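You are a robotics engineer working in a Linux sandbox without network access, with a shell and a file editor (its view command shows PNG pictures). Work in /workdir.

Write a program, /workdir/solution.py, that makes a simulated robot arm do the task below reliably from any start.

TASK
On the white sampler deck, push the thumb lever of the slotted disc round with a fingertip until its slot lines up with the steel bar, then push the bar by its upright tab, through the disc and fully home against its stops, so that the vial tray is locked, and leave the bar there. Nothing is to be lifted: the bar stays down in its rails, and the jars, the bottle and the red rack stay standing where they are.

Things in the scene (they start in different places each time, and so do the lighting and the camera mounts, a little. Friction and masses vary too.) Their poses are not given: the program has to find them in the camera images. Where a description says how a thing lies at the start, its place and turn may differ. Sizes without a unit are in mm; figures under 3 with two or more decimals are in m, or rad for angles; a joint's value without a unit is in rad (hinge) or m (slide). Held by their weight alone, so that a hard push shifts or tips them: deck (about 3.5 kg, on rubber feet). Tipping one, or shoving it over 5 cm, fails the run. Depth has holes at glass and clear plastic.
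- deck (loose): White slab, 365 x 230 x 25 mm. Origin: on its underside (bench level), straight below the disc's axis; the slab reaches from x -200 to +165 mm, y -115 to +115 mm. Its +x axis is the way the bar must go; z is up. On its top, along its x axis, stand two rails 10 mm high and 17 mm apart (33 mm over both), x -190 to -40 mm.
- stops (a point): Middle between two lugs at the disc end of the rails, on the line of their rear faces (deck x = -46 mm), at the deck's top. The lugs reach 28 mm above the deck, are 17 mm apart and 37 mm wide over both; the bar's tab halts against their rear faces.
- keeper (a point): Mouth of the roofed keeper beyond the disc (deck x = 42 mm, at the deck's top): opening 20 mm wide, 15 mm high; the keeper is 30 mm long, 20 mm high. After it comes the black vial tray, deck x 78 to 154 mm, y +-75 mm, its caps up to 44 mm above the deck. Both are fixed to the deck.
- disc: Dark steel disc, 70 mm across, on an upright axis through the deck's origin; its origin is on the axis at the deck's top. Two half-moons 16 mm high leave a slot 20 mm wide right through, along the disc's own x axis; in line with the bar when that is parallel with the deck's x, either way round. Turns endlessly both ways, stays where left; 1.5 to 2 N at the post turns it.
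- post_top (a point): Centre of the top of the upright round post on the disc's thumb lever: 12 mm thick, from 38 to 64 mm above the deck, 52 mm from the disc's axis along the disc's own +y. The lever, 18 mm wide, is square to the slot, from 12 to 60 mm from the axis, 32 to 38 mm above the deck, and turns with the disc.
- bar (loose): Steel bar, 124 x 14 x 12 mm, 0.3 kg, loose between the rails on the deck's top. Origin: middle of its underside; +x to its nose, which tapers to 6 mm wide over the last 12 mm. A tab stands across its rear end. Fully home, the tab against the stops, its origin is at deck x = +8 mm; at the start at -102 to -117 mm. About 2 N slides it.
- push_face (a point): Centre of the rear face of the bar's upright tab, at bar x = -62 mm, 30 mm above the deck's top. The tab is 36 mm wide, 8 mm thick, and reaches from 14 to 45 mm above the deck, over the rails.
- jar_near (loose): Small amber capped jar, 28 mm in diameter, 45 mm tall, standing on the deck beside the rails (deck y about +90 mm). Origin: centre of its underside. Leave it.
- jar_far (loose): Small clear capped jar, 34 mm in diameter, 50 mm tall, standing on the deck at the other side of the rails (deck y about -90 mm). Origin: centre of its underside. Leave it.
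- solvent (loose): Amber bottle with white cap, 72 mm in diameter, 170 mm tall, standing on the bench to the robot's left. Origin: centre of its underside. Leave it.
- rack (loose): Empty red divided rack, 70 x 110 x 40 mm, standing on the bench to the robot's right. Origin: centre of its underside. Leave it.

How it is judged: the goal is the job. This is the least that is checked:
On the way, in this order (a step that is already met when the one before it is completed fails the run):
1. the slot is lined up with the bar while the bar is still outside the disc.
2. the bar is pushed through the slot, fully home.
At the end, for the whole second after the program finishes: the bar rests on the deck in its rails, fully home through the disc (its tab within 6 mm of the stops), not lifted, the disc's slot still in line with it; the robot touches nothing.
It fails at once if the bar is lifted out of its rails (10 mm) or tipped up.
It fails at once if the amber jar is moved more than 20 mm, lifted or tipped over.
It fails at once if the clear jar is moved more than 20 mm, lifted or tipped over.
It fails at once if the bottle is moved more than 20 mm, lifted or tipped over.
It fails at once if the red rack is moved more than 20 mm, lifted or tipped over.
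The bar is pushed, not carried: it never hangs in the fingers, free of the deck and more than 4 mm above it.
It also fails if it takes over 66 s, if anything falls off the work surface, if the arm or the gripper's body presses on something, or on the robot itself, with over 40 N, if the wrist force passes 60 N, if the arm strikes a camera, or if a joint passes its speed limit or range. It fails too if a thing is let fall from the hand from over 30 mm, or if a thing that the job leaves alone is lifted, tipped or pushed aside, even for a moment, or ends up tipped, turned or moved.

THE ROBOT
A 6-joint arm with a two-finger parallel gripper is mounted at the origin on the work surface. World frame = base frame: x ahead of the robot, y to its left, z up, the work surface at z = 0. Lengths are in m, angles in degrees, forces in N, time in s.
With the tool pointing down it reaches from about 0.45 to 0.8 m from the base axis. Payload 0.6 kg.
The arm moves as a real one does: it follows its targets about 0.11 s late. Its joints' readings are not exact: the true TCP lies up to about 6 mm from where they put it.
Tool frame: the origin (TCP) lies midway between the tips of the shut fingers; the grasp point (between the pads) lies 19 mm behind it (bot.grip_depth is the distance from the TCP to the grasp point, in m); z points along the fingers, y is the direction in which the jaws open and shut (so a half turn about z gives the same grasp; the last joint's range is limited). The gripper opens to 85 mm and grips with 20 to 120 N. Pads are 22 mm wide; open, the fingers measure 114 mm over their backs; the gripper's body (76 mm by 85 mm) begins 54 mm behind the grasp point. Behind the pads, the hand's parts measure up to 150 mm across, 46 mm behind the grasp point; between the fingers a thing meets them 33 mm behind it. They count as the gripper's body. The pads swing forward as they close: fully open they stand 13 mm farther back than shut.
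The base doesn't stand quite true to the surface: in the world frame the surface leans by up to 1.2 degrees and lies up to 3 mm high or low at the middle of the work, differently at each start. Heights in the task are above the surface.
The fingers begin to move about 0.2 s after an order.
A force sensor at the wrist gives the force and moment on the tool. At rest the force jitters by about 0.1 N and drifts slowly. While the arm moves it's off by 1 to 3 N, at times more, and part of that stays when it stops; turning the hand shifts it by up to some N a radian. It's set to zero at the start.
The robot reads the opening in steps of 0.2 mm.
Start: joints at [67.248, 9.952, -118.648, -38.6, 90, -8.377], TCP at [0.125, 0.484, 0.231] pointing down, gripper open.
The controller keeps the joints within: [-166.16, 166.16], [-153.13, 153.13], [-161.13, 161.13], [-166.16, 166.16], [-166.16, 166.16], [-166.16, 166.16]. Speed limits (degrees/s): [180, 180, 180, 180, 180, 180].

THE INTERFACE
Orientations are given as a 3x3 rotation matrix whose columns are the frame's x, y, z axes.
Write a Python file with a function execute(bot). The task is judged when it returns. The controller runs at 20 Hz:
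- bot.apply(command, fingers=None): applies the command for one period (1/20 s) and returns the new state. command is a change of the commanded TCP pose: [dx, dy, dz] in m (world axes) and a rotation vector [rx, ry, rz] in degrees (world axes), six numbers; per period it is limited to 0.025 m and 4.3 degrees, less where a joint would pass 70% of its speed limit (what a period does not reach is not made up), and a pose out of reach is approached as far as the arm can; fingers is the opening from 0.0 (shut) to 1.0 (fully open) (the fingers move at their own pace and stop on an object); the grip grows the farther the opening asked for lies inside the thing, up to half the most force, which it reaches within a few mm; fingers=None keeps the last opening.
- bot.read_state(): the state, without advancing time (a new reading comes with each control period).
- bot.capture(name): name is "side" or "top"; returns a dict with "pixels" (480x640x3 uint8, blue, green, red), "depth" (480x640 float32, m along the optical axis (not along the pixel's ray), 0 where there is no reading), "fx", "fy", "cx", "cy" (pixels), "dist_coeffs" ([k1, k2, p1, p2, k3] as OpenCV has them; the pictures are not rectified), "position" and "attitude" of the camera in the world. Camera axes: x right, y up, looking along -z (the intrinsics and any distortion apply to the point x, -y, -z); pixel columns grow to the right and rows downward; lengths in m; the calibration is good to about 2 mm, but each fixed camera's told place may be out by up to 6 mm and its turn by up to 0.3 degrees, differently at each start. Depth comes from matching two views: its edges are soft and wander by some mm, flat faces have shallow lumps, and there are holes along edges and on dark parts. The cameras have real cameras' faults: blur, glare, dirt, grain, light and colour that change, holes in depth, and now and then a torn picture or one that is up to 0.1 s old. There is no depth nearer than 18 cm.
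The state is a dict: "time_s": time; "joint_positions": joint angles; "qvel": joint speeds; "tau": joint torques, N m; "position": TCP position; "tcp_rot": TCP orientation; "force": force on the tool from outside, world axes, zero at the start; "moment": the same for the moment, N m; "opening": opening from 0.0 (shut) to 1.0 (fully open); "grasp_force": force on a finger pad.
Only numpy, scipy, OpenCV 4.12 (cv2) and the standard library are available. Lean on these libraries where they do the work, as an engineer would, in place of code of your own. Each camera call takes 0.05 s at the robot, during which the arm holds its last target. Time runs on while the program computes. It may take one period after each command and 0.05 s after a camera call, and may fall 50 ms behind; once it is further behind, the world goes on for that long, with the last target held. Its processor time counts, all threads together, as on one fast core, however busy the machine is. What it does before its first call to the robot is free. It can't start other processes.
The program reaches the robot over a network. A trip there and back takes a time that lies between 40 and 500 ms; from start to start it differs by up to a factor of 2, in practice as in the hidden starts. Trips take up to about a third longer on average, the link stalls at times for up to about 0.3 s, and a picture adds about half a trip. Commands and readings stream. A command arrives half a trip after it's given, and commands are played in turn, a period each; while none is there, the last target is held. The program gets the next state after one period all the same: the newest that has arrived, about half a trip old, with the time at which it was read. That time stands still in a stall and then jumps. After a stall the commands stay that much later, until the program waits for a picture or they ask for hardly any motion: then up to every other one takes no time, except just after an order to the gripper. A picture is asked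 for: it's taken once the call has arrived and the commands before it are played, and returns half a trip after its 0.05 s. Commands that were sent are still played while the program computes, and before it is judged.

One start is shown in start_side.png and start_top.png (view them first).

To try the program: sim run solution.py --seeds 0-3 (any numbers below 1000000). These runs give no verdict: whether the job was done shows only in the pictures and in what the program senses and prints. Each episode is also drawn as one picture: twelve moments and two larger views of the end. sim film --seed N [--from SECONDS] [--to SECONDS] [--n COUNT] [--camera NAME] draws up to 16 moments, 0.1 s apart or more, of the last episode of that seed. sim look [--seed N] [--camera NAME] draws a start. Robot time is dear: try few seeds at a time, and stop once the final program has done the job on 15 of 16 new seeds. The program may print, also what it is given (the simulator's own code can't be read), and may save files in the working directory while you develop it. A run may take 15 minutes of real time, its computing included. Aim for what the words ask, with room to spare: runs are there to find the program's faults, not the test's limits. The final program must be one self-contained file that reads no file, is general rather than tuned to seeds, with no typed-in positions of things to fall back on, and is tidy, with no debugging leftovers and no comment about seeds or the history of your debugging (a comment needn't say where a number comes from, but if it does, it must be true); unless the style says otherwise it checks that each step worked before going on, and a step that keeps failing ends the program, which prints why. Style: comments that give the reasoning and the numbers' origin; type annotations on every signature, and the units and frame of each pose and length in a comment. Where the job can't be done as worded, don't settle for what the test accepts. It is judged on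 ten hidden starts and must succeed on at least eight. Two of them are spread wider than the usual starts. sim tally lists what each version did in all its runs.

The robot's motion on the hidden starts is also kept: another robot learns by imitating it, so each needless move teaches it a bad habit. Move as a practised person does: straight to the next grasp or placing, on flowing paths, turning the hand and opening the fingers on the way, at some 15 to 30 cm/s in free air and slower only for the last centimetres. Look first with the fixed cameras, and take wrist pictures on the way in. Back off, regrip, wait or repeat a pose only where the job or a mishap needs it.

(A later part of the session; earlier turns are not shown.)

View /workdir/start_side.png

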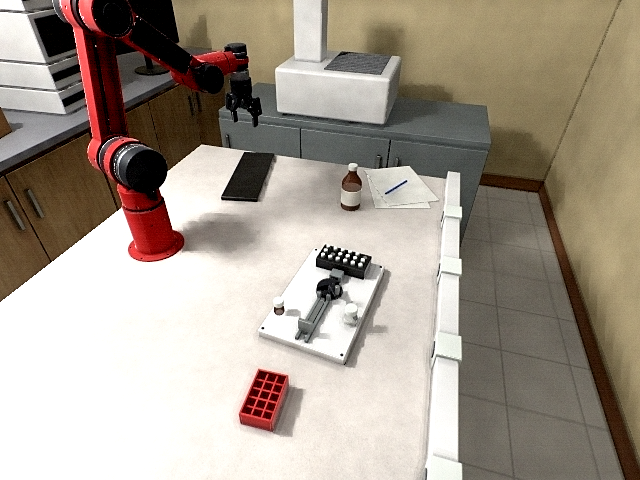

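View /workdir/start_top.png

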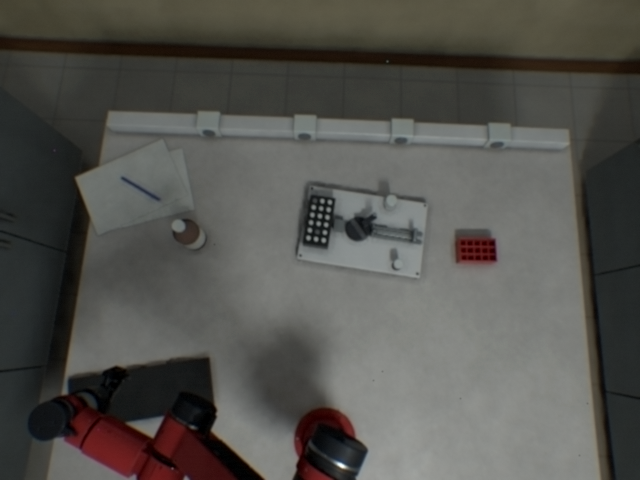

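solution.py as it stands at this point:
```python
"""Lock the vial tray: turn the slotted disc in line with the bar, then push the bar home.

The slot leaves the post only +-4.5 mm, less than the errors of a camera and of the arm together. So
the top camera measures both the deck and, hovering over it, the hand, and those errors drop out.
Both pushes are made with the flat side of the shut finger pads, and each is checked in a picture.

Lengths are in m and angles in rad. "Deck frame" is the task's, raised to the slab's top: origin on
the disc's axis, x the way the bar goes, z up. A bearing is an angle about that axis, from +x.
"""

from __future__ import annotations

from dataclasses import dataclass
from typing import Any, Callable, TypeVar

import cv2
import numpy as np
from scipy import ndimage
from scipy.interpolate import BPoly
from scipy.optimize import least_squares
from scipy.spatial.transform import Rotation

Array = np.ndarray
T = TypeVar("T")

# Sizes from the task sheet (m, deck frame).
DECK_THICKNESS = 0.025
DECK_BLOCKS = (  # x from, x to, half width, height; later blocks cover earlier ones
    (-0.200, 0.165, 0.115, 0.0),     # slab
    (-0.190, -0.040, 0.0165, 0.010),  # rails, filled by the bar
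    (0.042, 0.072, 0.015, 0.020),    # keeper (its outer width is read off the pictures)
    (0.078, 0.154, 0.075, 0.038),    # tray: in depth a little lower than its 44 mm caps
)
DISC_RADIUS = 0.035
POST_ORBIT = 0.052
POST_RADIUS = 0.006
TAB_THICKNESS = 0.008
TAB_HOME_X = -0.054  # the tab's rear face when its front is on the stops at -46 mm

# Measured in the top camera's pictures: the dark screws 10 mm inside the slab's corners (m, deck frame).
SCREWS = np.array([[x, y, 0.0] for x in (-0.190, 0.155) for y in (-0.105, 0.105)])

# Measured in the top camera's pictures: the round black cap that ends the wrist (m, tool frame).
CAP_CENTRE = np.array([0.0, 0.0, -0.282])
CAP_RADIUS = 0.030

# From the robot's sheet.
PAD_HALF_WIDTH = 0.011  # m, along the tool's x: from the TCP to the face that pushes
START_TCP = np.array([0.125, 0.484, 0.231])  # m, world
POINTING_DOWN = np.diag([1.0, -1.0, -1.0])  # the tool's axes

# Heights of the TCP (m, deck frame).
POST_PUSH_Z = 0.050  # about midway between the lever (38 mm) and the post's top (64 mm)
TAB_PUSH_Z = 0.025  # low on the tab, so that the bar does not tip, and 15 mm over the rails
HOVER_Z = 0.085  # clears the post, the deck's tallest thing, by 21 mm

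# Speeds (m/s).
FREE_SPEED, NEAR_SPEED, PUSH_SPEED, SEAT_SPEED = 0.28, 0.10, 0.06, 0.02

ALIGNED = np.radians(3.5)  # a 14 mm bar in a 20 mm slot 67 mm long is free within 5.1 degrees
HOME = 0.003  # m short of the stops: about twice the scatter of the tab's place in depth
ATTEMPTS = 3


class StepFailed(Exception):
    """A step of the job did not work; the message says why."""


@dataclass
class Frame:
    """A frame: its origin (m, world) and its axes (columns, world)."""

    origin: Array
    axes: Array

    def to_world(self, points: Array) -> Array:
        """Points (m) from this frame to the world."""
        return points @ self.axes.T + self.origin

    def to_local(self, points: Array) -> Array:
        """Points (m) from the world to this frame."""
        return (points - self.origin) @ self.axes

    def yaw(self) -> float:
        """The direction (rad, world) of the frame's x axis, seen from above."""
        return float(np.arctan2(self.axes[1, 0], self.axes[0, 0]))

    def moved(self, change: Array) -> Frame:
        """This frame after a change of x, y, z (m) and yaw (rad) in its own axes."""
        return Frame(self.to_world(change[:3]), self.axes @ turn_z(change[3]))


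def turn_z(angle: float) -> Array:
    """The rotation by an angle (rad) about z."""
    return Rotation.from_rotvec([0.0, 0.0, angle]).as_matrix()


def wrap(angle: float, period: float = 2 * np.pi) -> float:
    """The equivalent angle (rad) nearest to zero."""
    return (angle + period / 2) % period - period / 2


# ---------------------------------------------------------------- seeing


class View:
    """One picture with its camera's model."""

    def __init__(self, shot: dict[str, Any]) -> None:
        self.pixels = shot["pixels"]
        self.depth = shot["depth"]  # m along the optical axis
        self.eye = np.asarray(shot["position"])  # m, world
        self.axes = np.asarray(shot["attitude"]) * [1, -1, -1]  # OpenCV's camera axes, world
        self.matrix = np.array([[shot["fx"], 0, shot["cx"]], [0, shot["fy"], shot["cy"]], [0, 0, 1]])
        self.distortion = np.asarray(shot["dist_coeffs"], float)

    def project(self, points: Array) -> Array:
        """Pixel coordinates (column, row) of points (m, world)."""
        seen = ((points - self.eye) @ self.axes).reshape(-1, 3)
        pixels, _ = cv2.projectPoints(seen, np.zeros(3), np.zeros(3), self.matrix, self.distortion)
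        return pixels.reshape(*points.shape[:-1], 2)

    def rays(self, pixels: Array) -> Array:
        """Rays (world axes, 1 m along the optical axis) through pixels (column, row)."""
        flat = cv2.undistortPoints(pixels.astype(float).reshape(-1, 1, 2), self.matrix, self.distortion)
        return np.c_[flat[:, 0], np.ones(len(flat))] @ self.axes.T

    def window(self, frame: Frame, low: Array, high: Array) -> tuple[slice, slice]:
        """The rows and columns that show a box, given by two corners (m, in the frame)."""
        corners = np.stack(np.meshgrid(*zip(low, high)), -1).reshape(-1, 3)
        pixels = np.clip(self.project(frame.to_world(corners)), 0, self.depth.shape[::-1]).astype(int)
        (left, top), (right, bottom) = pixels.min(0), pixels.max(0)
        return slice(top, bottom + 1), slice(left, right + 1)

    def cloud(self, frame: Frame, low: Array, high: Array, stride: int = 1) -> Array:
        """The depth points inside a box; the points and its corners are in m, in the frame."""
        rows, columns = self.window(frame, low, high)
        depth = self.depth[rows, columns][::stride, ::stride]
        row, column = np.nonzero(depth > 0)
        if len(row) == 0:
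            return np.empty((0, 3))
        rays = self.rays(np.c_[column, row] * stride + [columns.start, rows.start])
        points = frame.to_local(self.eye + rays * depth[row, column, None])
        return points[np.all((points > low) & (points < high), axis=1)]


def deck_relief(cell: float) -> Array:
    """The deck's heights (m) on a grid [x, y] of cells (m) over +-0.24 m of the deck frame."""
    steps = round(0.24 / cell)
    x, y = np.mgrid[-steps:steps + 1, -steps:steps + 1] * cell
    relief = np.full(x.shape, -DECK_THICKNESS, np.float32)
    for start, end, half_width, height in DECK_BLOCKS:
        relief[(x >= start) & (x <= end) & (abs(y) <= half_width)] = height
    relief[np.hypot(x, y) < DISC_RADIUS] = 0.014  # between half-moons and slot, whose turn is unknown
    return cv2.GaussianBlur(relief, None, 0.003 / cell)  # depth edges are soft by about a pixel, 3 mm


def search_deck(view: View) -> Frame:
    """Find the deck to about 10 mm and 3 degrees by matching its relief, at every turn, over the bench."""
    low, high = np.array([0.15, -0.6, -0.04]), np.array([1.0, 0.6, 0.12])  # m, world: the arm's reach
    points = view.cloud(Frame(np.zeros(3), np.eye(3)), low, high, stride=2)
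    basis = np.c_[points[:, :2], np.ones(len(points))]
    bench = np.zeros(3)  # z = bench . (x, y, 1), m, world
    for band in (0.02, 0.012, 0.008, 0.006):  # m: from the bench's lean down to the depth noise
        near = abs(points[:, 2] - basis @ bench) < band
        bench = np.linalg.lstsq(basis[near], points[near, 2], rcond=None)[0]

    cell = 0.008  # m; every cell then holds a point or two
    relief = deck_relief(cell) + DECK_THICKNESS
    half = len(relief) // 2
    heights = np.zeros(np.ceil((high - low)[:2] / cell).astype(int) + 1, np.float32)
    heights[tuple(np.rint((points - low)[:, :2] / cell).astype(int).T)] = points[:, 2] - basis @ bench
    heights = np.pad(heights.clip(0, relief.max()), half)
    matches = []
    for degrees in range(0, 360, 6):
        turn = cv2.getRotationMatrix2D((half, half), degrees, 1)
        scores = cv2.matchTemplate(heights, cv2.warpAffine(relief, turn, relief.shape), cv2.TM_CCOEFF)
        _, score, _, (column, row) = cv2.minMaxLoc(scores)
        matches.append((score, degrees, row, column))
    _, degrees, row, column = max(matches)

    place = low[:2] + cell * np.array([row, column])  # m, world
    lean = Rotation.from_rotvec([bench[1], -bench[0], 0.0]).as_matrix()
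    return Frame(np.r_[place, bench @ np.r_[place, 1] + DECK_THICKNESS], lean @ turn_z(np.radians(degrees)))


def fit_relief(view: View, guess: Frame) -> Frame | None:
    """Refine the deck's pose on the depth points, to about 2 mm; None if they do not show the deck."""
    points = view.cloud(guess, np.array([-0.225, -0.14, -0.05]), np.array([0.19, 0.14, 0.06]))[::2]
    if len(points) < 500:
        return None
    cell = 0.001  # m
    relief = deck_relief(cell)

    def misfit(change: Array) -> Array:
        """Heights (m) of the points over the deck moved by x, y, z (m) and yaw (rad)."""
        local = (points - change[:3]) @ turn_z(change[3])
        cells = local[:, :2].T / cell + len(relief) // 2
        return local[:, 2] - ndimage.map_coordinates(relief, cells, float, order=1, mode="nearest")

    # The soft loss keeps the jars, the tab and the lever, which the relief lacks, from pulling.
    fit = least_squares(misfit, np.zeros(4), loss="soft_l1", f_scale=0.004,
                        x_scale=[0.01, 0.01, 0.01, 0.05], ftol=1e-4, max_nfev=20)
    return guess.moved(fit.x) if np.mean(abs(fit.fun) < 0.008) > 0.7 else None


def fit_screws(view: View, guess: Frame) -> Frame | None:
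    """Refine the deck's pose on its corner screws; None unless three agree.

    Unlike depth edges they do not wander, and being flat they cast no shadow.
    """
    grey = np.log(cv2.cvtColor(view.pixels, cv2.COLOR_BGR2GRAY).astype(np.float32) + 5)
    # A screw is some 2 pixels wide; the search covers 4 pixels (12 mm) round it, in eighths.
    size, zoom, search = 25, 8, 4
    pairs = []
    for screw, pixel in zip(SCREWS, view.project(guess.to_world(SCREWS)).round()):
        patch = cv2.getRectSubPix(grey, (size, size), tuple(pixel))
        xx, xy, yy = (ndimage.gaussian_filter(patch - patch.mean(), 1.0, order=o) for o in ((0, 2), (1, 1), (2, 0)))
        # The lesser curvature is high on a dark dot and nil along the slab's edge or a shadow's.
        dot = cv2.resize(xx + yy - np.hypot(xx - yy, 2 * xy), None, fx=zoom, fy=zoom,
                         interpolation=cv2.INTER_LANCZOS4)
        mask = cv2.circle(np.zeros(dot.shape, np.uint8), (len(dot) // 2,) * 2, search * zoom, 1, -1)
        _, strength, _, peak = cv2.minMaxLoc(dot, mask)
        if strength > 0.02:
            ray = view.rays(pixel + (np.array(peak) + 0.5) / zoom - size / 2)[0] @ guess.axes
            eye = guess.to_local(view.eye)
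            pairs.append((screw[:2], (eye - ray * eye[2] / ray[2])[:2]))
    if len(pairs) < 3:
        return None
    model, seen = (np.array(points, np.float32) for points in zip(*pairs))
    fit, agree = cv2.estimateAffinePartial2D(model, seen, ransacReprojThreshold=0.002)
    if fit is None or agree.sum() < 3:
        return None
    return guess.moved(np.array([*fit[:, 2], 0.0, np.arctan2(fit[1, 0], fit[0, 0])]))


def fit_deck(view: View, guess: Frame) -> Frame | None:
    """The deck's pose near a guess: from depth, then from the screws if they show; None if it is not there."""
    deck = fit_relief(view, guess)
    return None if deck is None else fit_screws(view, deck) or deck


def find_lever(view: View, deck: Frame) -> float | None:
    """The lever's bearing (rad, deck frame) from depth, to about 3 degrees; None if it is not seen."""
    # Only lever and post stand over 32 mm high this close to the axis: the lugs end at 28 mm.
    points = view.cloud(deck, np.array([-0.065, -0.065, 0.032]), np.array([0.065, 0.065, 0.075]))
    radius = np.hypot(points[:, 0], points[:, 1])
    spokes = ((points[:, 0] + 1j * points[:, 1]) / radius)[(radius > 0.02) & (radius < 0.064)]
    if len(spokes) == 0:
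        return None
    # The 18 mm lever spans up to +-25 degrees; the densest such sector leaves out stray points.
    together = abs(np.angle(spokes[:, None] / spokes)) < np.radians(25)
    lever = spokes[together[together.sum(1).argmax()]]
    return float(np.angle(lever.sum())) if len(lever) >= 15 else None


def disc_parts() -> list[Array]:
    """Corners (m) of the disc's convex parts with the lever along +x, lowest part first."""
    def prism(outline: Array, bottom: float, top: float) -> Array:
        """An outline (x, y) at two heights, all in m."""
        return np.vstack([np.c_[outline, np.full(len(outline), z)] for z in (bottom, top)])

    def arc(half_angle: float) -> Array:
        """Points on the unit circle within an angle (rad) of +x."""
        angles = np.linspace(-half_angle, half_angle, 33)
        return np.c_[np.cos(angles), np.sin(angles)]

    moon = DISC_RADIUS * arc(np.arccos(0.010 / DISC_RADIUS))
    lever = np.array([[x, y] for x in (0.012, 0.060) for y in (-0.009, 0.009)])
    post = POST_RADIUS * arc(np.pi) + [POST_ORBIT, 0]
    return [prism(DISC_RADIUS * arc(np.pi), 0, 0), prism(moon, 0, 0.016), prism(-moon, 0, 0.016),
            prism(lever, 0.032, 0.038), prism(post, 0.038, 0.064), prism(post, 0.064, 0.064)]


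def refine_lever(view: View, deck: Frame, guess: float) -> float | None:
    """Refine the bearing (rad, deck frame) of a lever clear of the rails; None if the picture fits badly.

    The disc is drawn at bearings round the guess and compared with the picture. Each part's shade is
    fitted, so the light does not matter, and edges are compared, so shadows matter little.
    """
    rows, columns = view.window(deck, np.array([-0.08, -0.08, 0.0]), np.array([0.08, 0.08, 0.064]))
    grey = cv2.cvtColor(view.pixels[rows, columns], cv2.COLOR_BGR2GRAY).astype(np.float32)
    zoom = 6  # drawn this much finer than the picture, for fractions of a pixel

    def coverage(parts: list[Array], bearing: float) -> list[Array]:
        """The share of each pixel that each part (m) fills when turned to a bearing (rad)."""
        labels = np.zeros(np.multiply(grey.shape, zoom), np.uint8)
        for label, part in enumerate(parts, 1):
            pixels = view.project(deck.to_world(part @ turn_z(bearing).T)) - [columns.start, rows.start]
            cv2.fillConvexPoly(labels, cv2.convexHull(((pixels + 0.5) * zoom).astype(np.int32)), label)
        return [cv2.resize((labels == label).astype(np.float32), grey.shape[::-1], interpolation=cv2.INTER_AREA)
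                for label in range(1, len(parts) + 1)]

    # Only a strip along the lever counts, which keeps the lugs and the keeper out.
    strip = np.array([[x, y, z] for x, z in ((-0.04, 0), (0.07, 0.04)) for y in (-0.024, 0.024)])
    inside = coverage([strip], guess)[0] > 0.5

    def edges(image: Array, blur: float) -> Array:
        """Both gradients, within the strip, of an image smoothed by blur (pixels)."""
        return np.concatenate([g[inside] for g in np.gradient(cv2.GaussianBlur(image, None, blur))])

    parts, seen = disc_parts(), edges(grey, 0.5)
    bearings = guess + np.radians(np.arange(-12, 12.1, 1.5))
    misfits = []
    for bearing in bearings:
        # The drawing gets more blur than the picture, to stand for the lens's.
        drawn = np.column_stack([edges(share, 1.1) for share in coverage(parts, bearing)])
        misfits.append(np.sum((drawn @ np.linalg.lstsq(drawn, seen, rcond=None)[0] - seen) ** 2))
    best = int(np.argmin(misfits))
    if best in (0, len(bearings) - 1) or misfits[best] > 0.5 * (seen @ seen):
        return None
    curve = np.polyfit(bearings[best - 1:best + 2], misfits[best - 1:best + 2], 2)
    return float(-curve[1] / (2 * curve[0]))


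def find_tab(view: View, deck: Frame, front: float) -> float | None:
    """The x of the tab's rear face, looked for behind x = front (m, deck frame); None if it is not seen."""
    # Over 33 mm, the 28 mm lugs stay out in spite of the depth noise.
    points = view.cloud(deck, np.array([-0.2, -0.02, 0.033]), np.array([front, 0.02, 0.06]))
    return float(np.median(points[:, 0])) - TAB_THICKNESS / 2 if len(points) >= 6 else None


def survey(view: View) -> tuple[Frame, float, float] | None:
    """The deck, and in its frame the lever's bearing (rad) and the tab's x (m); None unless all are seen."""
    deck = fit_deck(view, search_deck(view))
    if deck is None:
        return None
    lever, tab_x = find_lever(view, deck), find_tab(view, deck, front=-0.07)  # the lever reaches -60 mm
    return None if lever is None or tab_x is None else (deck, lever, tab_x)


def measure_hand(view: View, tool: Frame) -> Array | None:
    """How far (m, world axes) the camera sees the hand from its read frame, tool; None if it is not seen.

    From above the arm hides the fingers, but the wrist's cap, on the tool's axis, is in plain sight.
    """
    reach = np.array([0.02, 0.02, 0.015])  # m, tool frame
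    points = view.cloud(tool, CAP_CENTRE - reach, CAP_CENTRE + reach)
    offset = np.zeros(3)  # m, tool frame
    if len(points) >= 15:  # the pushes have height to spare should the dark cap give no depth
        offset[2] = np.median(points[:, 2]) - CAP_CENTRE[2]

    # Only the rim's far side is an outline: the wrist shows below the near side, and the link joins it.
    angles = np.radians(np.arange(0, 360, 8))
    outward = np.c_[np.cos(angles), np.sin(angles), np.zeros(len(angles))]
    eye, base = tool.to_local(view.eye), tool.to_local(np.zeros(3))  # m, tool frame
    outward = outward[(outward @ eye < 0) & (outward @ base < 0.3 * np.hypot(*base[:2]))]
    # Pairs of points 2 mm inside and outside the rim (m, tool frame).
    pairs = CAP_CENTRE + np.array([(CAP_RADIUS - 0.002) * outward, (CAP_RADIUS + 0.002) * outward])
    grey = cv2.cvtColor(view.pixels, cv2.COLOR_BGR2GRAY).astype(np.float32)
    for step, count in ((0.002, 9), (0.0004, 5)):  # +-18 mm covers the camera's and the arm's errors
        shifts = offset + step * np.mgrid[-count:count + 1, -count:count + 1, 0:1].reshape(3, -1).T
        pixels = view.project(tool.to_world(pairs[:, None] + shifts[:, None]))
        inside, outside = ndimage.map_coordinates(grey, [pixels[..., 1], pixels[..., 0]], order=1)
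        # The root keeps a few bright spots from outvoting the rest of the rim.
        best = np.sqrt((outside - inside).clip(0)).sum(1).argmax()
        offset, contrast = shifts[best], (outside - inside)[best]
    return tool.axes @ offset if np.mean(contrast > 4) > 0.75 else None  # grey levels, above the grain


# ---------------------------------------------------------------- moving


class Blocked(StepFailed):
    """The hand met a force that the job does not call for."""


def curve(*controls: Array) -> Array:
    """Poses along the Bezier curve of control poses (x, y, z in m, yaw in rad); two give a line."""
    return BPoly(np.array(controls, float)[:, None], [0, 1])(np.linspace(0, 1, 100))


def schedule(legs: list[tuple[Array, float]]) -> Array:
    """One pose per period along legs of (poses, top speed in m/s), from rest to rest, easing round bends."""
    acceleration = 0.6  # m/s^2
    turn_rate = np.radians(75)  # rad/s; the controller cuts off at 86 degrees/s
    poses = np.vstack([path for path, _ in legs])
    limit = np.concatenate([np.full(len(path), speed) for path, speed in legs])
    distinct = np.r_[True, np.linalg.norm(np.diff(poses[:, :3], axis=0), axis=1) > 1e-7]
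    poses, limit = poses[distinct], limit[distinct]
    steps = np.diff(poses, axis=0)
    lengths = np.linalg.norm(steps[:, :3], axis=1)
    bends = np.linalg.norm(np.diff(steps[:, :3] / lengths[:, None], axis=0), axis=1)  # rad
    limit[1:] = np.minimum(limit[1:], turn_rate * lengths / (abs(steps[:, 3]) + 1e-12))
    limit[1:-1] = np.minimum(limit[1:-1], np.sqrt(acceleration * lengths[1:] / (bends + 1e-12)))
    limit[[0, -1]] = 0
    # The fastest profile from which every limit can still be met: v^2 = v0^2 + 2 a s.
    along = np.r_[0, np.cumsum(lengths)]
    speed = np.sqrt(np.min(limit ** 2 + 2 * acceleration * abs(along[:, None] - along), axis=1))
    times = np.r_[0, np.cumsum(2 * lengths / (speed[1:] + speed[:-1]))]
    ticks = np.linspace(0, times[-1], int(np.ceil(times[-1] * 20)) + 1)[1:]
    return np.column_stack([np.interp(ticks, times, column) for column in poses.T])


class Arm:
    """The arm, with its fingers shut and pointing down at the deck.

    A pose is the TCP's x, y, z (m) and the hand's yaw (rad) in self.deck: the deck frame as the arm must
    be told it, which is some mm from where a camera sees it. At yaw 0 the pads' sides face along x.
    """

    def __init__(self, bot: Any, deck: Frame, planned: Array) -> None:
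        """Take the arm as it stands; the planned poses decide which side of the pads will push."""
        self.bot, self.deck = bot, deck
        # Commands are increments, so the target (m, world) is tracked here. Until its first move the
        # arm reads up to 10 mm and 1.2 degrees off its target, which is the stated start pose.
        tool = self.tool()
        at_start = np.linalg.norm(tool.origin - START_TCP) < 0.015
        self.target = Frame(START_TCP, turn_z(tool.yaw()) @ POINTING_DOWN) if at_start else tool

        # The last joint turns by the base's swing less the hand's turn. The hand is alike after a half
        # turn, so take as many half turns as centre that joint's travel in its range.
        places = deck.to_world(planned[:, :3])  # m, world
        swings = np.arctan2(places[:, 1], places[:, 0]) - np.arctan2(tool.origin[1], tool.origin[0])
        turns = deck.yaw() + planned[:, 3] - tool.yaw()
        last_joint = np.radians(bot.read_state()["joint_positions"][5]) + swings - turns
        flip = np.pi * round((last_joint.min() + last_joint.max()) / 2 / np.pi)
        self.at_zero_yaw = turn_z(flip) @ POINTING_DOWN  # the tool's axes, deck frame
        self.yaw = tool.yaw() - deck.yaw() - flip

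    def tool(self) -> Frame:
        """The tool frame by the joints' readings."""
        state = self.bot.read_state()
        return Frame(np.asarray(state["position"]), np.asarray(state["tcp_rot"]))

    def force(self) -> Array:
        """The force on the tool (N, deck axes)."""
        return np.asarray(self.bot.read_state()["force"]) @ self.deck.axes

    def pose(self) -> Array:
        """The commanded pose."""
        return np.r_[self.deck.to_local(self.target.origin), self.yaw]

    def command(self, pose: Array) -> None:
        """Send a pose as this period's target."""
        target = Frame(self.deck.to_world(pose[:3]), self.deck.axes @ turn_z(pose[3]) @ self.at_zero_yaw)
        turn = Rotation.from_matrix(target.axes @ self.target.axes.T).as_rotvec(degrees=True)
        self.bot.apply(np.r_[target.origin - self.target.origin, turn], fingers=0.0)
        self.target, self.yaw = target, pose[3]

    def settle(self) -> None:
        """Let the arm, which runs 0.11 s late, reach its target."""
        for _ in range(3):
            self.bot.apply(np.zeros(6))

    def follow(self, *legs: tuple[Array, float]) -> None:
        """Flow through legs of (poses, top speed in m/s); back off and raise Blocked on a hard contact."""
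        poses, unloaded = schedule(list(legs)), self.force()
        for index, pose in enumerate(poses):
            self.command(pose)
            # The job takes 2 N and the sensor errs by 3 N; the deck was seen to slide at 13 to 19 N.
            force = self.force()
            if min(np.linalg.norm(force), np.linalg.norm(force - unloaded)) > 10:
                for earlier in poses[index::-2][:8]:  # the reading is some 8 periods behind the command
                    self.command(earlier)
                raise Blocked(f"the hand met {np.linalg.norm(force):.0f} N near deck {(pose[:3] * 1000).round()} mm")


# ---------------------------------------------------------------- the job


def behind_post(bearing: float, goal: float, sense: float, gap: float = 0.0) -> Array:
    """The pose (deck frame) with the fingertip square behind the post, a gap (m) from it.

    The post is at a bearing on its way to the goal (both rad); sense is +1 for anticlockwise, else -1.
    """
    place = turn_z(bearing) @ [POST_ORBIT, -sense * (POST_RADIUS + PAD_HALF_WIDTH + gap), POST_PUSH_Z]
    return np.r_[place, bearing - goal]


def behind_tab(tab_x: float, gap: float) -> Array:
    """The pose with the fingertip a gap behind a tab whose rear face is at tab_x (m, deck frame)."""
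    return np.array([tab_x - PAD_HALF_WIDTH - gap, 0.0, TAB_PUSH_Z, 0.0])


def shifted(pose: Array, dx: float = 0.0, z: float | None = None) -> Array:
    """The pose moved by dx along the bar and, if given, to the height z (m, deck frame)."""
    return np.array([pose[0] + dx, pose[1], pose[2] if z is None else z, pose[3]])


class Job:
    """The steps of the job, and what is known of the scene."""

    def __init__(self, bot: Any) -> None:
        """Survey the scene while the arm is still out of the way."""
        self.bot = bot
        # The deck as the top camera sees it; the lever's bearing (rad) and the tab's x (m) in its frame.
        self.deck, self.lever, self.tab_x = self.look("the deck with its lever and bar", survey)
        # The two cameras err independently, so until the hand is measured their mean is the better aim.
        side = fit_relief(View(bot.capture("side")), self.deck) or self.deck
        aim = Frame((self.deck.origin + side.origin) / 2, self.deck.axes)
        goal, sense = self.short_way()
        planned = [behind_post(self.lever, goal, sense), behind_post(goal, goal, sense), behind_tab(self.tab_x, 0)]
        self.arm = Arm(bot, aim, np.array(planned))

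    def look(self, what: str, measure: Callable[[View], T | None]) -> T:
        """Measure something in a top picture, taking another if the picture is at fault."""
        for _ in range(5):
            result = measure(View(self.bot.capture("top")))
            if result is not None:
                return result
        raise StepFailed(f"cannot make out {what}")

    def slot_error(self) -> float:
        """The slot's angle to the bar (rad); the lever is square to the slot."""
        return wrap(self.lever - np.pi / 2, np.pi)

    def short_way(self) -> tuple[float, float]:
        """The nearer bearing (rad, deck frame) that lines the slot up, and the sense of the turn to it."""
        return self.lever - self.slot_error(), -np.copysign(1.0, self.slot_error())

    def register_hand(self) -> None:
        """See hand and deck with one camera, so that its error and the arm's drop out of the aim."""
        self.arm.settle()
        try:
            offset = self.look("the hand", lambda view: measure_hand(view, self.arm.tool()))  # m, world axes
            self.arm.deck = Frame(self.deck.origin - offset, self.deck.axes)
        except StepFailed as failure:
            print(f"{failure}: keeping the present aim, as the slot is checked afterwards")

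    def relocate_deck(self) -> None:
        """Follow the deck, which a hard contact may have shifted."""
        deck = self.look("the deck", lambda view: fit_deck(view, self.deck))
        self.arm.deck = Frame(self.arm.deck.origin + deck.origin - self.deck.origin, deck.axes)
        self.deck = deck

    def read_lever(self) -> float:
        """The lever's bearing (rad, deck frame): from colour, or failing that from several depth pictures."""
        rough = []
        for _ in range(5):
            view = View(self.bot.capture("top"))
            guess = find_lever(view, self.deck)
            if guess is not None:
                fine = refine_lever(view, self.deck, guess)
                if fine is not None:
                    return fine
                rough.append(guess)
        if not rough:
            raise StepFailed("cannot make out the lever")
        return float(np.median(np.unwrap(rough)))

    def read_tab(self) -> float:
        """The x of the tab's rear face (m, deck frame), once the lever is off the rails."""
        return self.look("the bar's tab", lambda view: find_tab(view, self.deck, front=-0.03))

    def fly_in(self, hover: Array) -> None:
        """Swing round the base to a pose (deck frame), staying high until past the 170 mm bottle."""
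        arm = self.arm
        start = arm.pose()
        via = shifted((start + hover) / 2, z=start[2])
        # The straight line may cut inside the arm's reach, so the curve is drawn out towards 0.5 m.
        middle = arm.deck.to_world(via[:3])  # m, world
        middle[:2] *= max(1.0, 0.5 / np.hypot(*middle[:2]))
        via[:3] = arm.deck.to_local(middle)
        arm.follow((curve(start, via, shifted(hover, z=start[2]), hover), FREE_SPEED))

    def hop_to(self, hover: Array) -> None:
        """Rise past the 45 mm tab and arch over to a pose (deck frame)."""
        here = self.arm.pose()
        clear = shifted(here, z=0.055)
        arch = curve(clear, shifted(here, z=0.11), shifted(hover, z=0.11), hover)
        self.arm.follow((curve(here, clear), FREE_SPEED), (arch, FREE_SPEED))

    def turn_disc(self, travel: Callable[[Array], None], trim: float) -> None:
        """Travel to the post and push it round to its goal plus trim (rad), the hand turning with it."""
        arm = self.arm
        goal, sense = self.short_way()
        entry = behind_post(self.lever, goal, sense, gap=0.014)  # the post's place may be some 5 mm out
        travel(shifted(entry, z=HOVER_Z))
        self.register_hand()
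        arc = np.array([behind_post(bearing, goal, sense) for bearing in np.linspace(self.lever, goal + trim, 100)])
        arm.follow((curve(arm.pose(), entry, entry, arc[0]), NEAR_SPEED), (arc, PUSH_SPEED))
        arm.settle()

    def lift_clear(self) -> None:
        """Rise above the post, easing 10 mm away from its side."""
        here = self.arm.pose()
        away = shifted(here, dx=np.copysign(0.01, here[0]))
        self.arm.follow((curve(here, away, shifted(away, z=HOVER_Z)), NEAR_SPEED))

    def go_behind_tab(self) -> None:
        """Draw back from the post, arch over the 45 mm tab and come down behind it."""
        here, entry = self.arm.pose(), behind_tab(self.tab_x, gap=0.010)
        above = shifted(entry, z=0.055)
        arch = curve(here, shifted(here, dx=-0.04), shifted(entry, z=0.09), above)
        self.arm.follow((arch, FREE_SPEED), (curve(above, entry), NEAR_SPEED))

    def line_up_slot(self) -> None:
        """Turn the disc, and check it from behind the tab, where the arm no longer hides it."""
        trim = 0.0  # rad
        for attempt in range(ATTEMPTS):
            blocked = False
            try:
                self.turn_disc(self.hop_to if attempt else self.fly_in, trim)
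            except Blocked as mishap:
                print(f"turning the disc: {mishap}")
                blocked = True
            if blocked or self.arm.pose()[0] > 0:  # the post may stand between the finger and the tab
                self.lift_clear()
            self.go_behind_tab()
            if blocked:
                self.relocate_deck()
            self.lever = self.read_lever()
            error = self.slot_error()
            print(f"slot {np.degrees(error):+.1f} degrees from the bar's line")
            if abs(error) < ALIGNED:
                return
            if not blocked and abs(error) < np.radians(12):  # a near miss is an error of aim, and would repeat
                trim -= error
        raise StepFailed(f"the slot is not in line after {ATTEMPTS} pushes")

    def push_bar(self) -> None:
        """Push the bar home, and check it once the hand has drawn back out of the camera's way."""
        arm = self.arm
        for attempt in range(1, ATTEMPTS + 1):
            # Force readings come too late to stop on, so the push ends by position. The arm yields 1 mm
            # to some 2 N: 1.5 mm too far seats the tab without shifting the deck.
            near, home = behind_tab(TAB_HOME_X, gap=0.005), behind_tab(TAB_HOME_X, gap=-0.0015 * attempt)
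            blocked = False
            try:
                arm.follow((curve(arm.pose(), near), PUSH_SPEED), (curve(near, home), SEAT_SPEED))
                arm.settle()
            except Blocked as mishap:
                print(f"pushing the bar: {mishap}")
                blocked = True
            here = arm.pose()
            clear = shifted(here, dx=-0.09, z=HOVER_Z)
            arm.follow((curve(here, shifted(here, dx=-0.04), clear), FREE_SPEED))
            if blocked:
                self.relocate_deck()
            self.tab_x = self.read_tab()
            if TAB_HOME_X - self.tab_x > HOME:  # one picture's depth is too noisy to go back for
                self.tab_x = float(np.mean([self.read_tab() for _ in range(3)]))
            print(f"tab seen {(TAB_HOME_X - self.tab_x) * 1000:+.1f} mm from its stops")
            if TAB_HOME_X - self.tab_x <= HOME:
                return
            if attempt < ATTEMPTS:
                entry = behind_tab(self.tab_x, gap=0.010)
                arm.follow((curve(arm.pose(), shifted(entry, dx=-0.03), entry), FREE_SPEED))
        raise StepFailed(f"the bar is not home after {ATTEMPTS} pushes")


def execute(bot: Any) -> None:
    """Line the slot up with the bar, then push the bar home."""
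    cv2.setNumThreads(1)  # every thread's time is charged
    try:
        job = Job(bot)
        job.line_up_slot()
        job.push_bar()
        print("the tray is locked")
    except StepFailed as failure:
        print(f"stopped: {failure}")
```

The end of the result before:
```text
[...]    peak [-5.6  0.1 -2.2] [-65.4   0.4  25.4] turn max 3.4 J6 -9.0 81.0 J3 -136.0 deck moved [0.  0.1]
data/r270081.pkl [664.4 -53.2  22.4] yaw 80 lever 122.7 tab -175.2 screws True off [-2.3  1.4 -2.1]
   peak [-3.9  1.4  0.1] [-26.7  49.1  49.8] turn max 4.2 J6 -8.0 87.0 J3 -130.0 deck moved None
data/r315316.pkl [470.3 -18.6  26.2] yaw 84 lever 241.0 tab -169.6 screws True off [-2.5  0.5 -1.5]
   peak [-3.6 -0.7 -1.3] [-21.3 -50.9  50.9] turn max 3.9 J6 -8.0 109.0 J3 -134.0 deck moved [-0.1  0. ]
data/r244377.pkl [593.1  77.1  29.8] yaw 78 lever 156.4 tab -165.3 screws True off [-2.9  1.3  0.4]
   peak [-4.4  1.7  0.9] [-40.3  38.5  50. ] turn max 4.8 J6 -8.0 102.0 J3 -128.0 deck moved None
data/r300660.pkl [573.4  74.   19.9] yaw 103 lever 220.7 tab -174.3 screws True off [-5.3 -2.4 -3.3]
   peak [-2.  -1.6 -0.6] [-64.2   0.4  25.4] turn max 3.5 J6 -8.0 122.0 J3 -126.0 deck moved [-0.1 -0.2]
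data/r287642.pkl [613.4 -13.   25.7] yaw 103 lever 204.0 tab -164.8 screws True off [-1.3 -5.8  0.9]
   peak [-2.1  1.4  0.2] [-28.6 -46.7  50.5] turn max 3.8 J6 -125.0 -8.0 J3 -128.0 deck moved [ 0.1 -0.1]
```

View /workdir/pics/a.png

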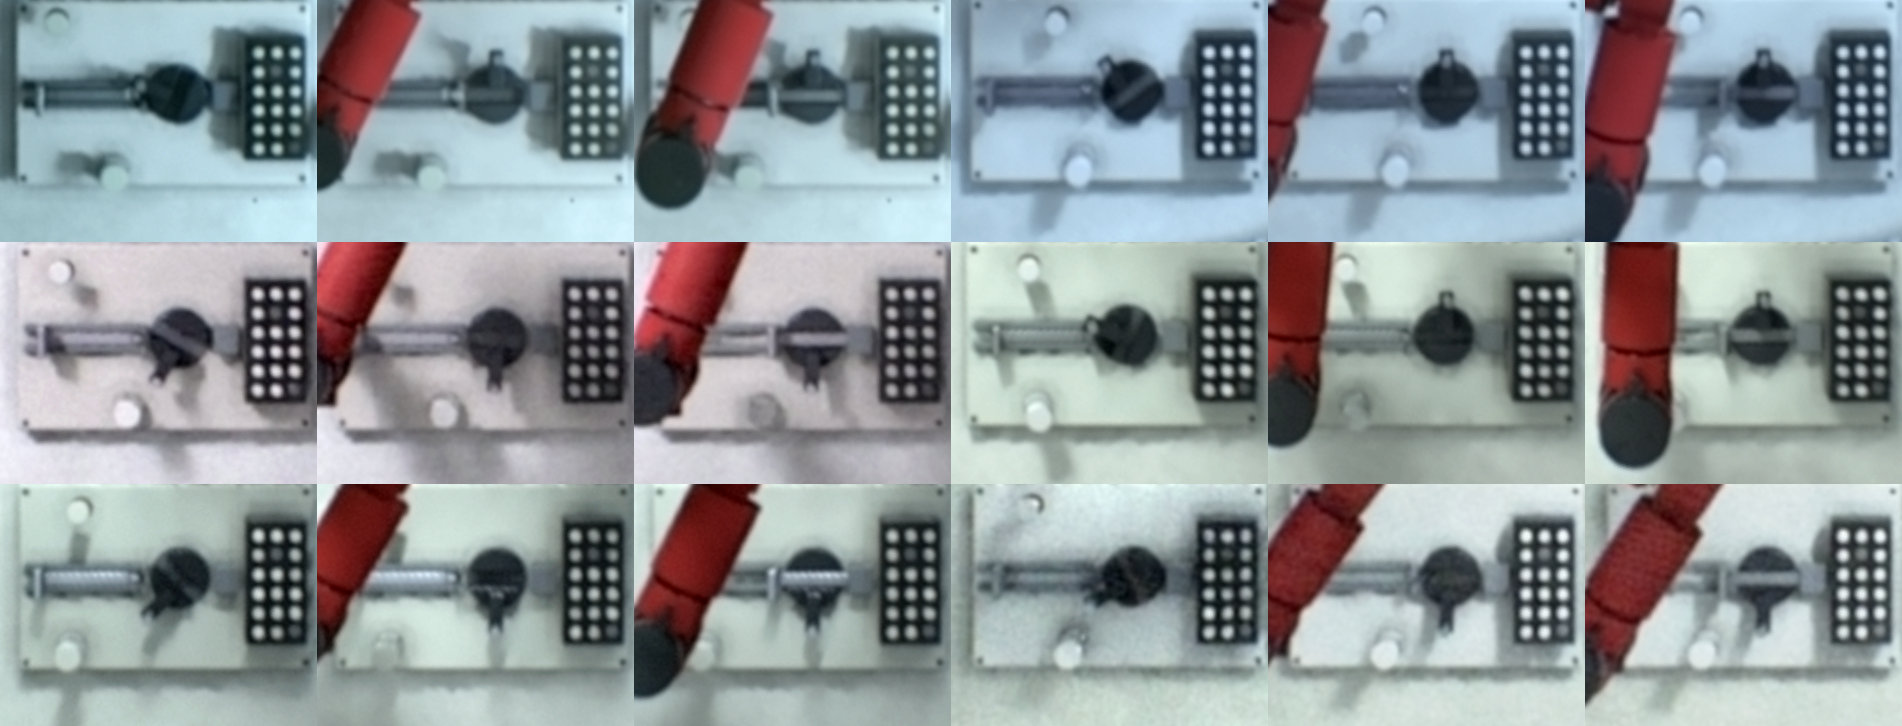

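```bash
cd /workdir; python3 - <<'E'
s=open('solution.py').read()
def rep(a,b):
    global s
    assert s.count(a)==1,a
    s=s.replace(a,b)
def between(a,b,new):
    global s
    i=s.index(a);j=s.index(b,i) if b else len(s)
    s=s[:i]+new+s[j:]
rep('''# From the robot's sheet.
PAD_HALF_WIDTH = 0.011  # m, along the tool's x: from the TCP to the face that pushes
''','''# From the TCP to the thing it pushes (m, along the tool's x): half the 22 mm pad, less the 1.5 mm by
# which pushes on the post were measured to fall short on average.
PUSH_REACH = 0.0095

# From the robot's sheet.
''')
s=s.replace('PAD_HALF_WIDTH','PUSH_REACH')
between('    def push_bar(','def execute','''    def seat_bar(self) -> bool:
        """Ease on for up to 6 mm until the stops are felt; say whether they were."""
        # Force is read some 0.35 s after the command, and the arm yields 1 mm to about 2 N. At 5 mm/s
        # that delay adds under 4 N, which does not shift the deck.
        start, sliding = self.arm.pose(), self.arm.force()[0]
        for dx in np.linspace(0.00025, 0.006, 24):
            self.arm.command(shifted(start, dx))
            if sliding - self.arm.force()[0] > 2.0:  # N
                return True
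        return False

    def push_bar(self) -> None:
        """Push the bar home and draw back. Stops felt where they belong prove it; if not, a picture must."""
        arm = self.arm
        near, home = behind_tab(TAB_HOME_X, gap=0.005), behind_tab(TAB_HOME_X, gap=0.0005)
        for attempt in range(ATTEMPTS):
            seated = False
            try:
                if attempt:
                    entry = behind_tab(self.tab_x, gap=0.010)
                    arm.follow((curve(arm.pose(), shifted(entry, dx=-0.03), entry), FREE_SPEED))
                arm.follow((curve(arm.pose(), near), PUSH_SPEED), (curve(near, home), SEAT_SPEED))
                seated = self.seat_bar()
            except Blocked as mishap:
                print(f"pushing the bar: {mishap}")
            # Back first and then up, so that the finger does not drag the tab upwards; farther back if
            # the camera has to see the tab.
            here = arm.pose()
            clear = shifted(here, dx=-0.05 if seated else -0.11, z=HOVER_Z)
            arm.follow((curve(here, shifted(here, dx=-0.04), clear), FREE_SPEED))
            if seated:
                print(f"stops felt {(here[0] - home[0]) * 1000:.1f} mm into the seating")
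                return
            self.relocate_deck()
            self.tab_x = float(np.mean([self.read_tab() for _ in range(3)]))
            print(f"stops not felt; tab seen {(TAB_HOME_X - self.tab_x) * 1000:.1f} mm short of them")
            if TAB_HOME_X - self.tab_x <= HOME:
                return
        raise StepFailed(f"the bar is not home after {ATTEMPTS} pushes")


''')
rep("HOME = 0.003  # m short of the stops: about twice the scatter of the tab's place in depth","HOME = 0.002  # m short of the stops: about the least that three depth pictures can tell")
open('solution.py','w').write(s)
E
cat solution.py > sv.py; cat >> sv.py <<'E'
def execute(bot):
    v=View(bot.capture('top'));r=survey(v)
    if r is None:print('SV none');return
    K,l,t=r;b=fit_relief(v,K)
    print('SV %.0f %.0f yaw %.0f rel %.0f lever %.0f tab %.0f screws %s d %.1f'%(*K.origin[:2]*1e3,np.degrees(K.yaw()),np.degrees(K.yaw()-np.arctan2(K.origin[1],K.origin[0])),np.degrees(l)%360,t*1e3,fit_screws(v,K) is not None,np.linalg.norm(b.origin-K.origin)*1e3))
E
sim run sv.py --seeds 100-159 | grep -E "^seed|SV|Err" | paste - - | cut -c1-130
```

```text
seed 100: ran (1.57 s)	    SV none
seed 101: ran (1.54 s)	    SV 669 -61 yaw 94 rel 99 lever 154 tab -166 screws True d 0.8
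seed 102: ran (1.52 s)	    SV 542 35 yaw 81 rel 77 lever 199 tab -169 screws True d 1.7
seed 103: ran (1.52 s)	    SV 428 -126 yaw 106 rel 123 lever 224 tab -176 screws True d 1.4
seed 104: ran (1.52 s)	    SV 625 128 yaw 73 rel 61 lever 168 tab -166 screws True d 1.8
seed 105: ran (1.56 s)	    SV 544 131 yaw 90 rel 76 lever 165 tab -180 screws True d 1.0
seed 106: ran (1.67 s)	    SV 501 -75 yaw 88 rel 97 lever 237 tab -174 screws True d 2.7
seed 107: ran (1.62 s)	    SV 517 28 yaw 101 rel 98 lever 182 tab -178 screws True d 1.6
seed 108: ran (1.57 s)	    SV 587 -14 yaw 83 rel 84 lever 151 tab -177 screws True d 1.7
seed 109: ran (1.69 s)	    SV 627 16 yaw 82 rel 81 lever 193 tab -178 screws True d 1.5
seed 110: ran (1.52 s)	    SV 680 -20 yaw 90 rel 92 lever 149 tab -165 screws True d 1.9
seed 111: ran (1.65 s)	    SV 464 -45 yaw 97 rel 102 lever 210 tab -175 screws True d 1.8
seed 112: ran (1.62 s)	    SV 541 116 yaw 68 rel 56 lever 128 tab -172 screws True d 2.4
seed 113: ran (1.56 s)	    SV 530 88 yaw 95 rel 85 lever 173 tab -165 screws True d 1.2
seed 114: ran (1.55 s)	    SV 467 34 yaw 99 rel 95 lever 193 tab -170 screws True d 1.2
seed 115: ran (1.64 s)	    SV 456 132 yaw 105 rel 89 lever 120 tab -179 screws True d 0.9
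seed 116: ran (1.55 s)	    SV 520 34 yaw 110 rel 107 lever 180 tab -169 screws True d 2.6
seed 117: ran (1.7 s)	    SV 644 -47 yaw 83 rel 87 lever 184 tab -173 screws True d 2.6
seed 118: ran (1.56 s)	    SV 616 37 yaw 77 rel 73 lever 186 tab -177 screws True d 1.6
seed 119: ran (1.54 s)	    SV 521 87 yaw 74 rel 64 lever 210 tab -175 screws True d 2.9
seed 120: ran (1.51 s)	    SV 648 -80 yaw 97 rel 104 lever 192 tab -171 screws True d 2.4
seed 121: ran (1.63 s)	    SV 456 -65 yaw 93 rel 102 lever 191 tab -165 screws True d 0.8
seed 122: ran (1.56 s)	    SV 639 57 yaw 76 rel 71 lever 220 tab -173 screws True d 2.6
seed 123: ran (1.57 s)	    SV 674 -6 yaw 76 rel 76 lever 143 tab -171 screws True d 1.1
seed 124: ran (1.66 s)	    SV 656 46 yaw 101 rel 97 lever 193 tab -166 screws True d 1.6
seed 125: ran (1.51 s)	    SV 596 116 yaw 75 rel 64 lever 130 tab -168 screws True d 2.5
seed 126: ran (1.51 s)	    SV 591 14 yaw 112 rel 111 lever 131 tab -174 screws True d 1.6
seed 127: ran (1.55 s)	    SV 539 -70 yaw 109 rel 116 lever 159 tab -171 screws True d 1.9
seed 128: ran (1.55 s)	    SV 538 119 yaw 86 rel 73 lever 128 tab -170 screws True d 1.2
seed 129: ran (1.55 s)	    SV 463 -40 yaw 108 rel 113 lever 216 tab -168 screws True d 1.0
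seed 130: ran (1.52 s)	    SV 574 -72 yaw 86 rel 93 lever 209 tab -172 screws True d 1.5
seed 131: ran (1.7 s)	    SV 627 104 yaw 74 rel 64 lever 128 tab -161 screws True d 2.3
seed 132: ran (1.53 s)	    SV 466 -19 yaw 108 rel 110 lever 222 tab -168 screws True d 0.8
seed 133: ran (1.65 s)	    SV 632 -4 yaw 93 rel 94 lever 192 tab -176 screws True d 1.4
seed 134: ran (1.57 s)	    SV 606 27 yaw 103 rel 100 lever 155 tab -169 screws True d 1.6
seed 135: ran (1.63 s)	    SV 510 -34 yaw 112 rel 116 lever 146 tab -177 screws True d 0.7
seed 136: ran (1.54 s)	    SV 534 24 yaw 84 rel 82 lever 218 tab -171 screws True d 1.1
seed 137: ran (1.72 s)	    SV 575 -28 yaw 96 rel 98 lever 175 tab -172 screws True d 1.6
seed 138: ran (1.57 s)	    SV 502 -23 yaw 110 rel 113 lever 222 tab -172 screws True d 2.3
seed 139: ran (1.69 s)	    SV 663 -71 yaw 70 rel 77 lever 233 tab -175 screws True d 2.5
seed 140: ran (1.61 s)	    SV 624 -11 yaw 77 rel 78 lever 197 tab -173 screws True d 2.2
seed 141: ran (1.62 s)	    SV 611 -33 yaw 75 rel 78 lever 190 tab -172 screws True d 1.1
seed 142: ran (1.52 s)	    SV 528 30 yaw 111 rel 108 lever 215 tab -165 screws True d 1.6
seed 143: ran (1.54 s)	    SV 558 183 yaw 97 rel 79 lever 207 tab -164 screws True d 2.0
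seed 144: ran (1.52 s)	    SV 505 -111 yaw 71 rel 84 lever 155 tab -178 screws True d 1.3
seed 145: ran (1.56 s)	    SV 664 -125 yaw 77 rel 87 lever 218 tab -167 screws True d 2.0
seed 146: ran (1.64 s)	    SV 544 75 yaw 83 rel 75 lever 230 tab -177 screws True d 1.4
seed 147: ran (1.57 s)	    SV 657 -57 yaw 92 rel 97 lever 209 tab -172 screws True d 2.1
seed 148: ran (1.53 s)	    SV 515 -32 yaw 98 rel 101 lever 167 tab -165 screws True d 1.5
seed 149: ran (1.63 s)	    SV 557 3 yaw 101 rel 100 lever 177 tab -176 screws True d 0.8
seed 150: ran (1.58 s)	    SV 433 24 yaw 82 rel 79 lever 200 tab -170 screws True d 1.4
seed 151: ran (1.53 s)	    SV 447 68 yaw 99 rel 90 lever 176 tab -173 screws True d 1.3
seed 152: ran (1.51 s)	    SV 493 -122 yaw 92 rel 106 lever 189 tab -162 screws True d 0.8
seed 153: ran (1.52 s)	    SV 624 86 yaw 106 rel 98 lever 168 tab -166 screws True d 1.7
seed 154: ran (1.58 s)	    SV 552 83 yaw 76 rel 68 lever 231 tab -173 screws True d 1.9
seed 155: ran (1.59 s)	    SV 469 77 yaw 96 rel 87 lever 150 tab -167 screws True d 0.5
seed 156: ran (1.62 s)	    SV 602 -11 yaw 70 rel 71 lever 151 tab -168 screws True d 1.9
seed 157: ran (1.57 s)	    SV 487 -2 yaw 76 rel 76 lever 158 tab -162 screws True d 2.3
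seed 158: ran (1.58 s)	    SV 596 148 yaw 94 rel 80 lever 209 tab -162 screws True d 1.1
seed 159: ran (1.52 s)	    SV 526 23 yaw 80 rel 78 lever 243 tab -171 screws True d 1.3
```

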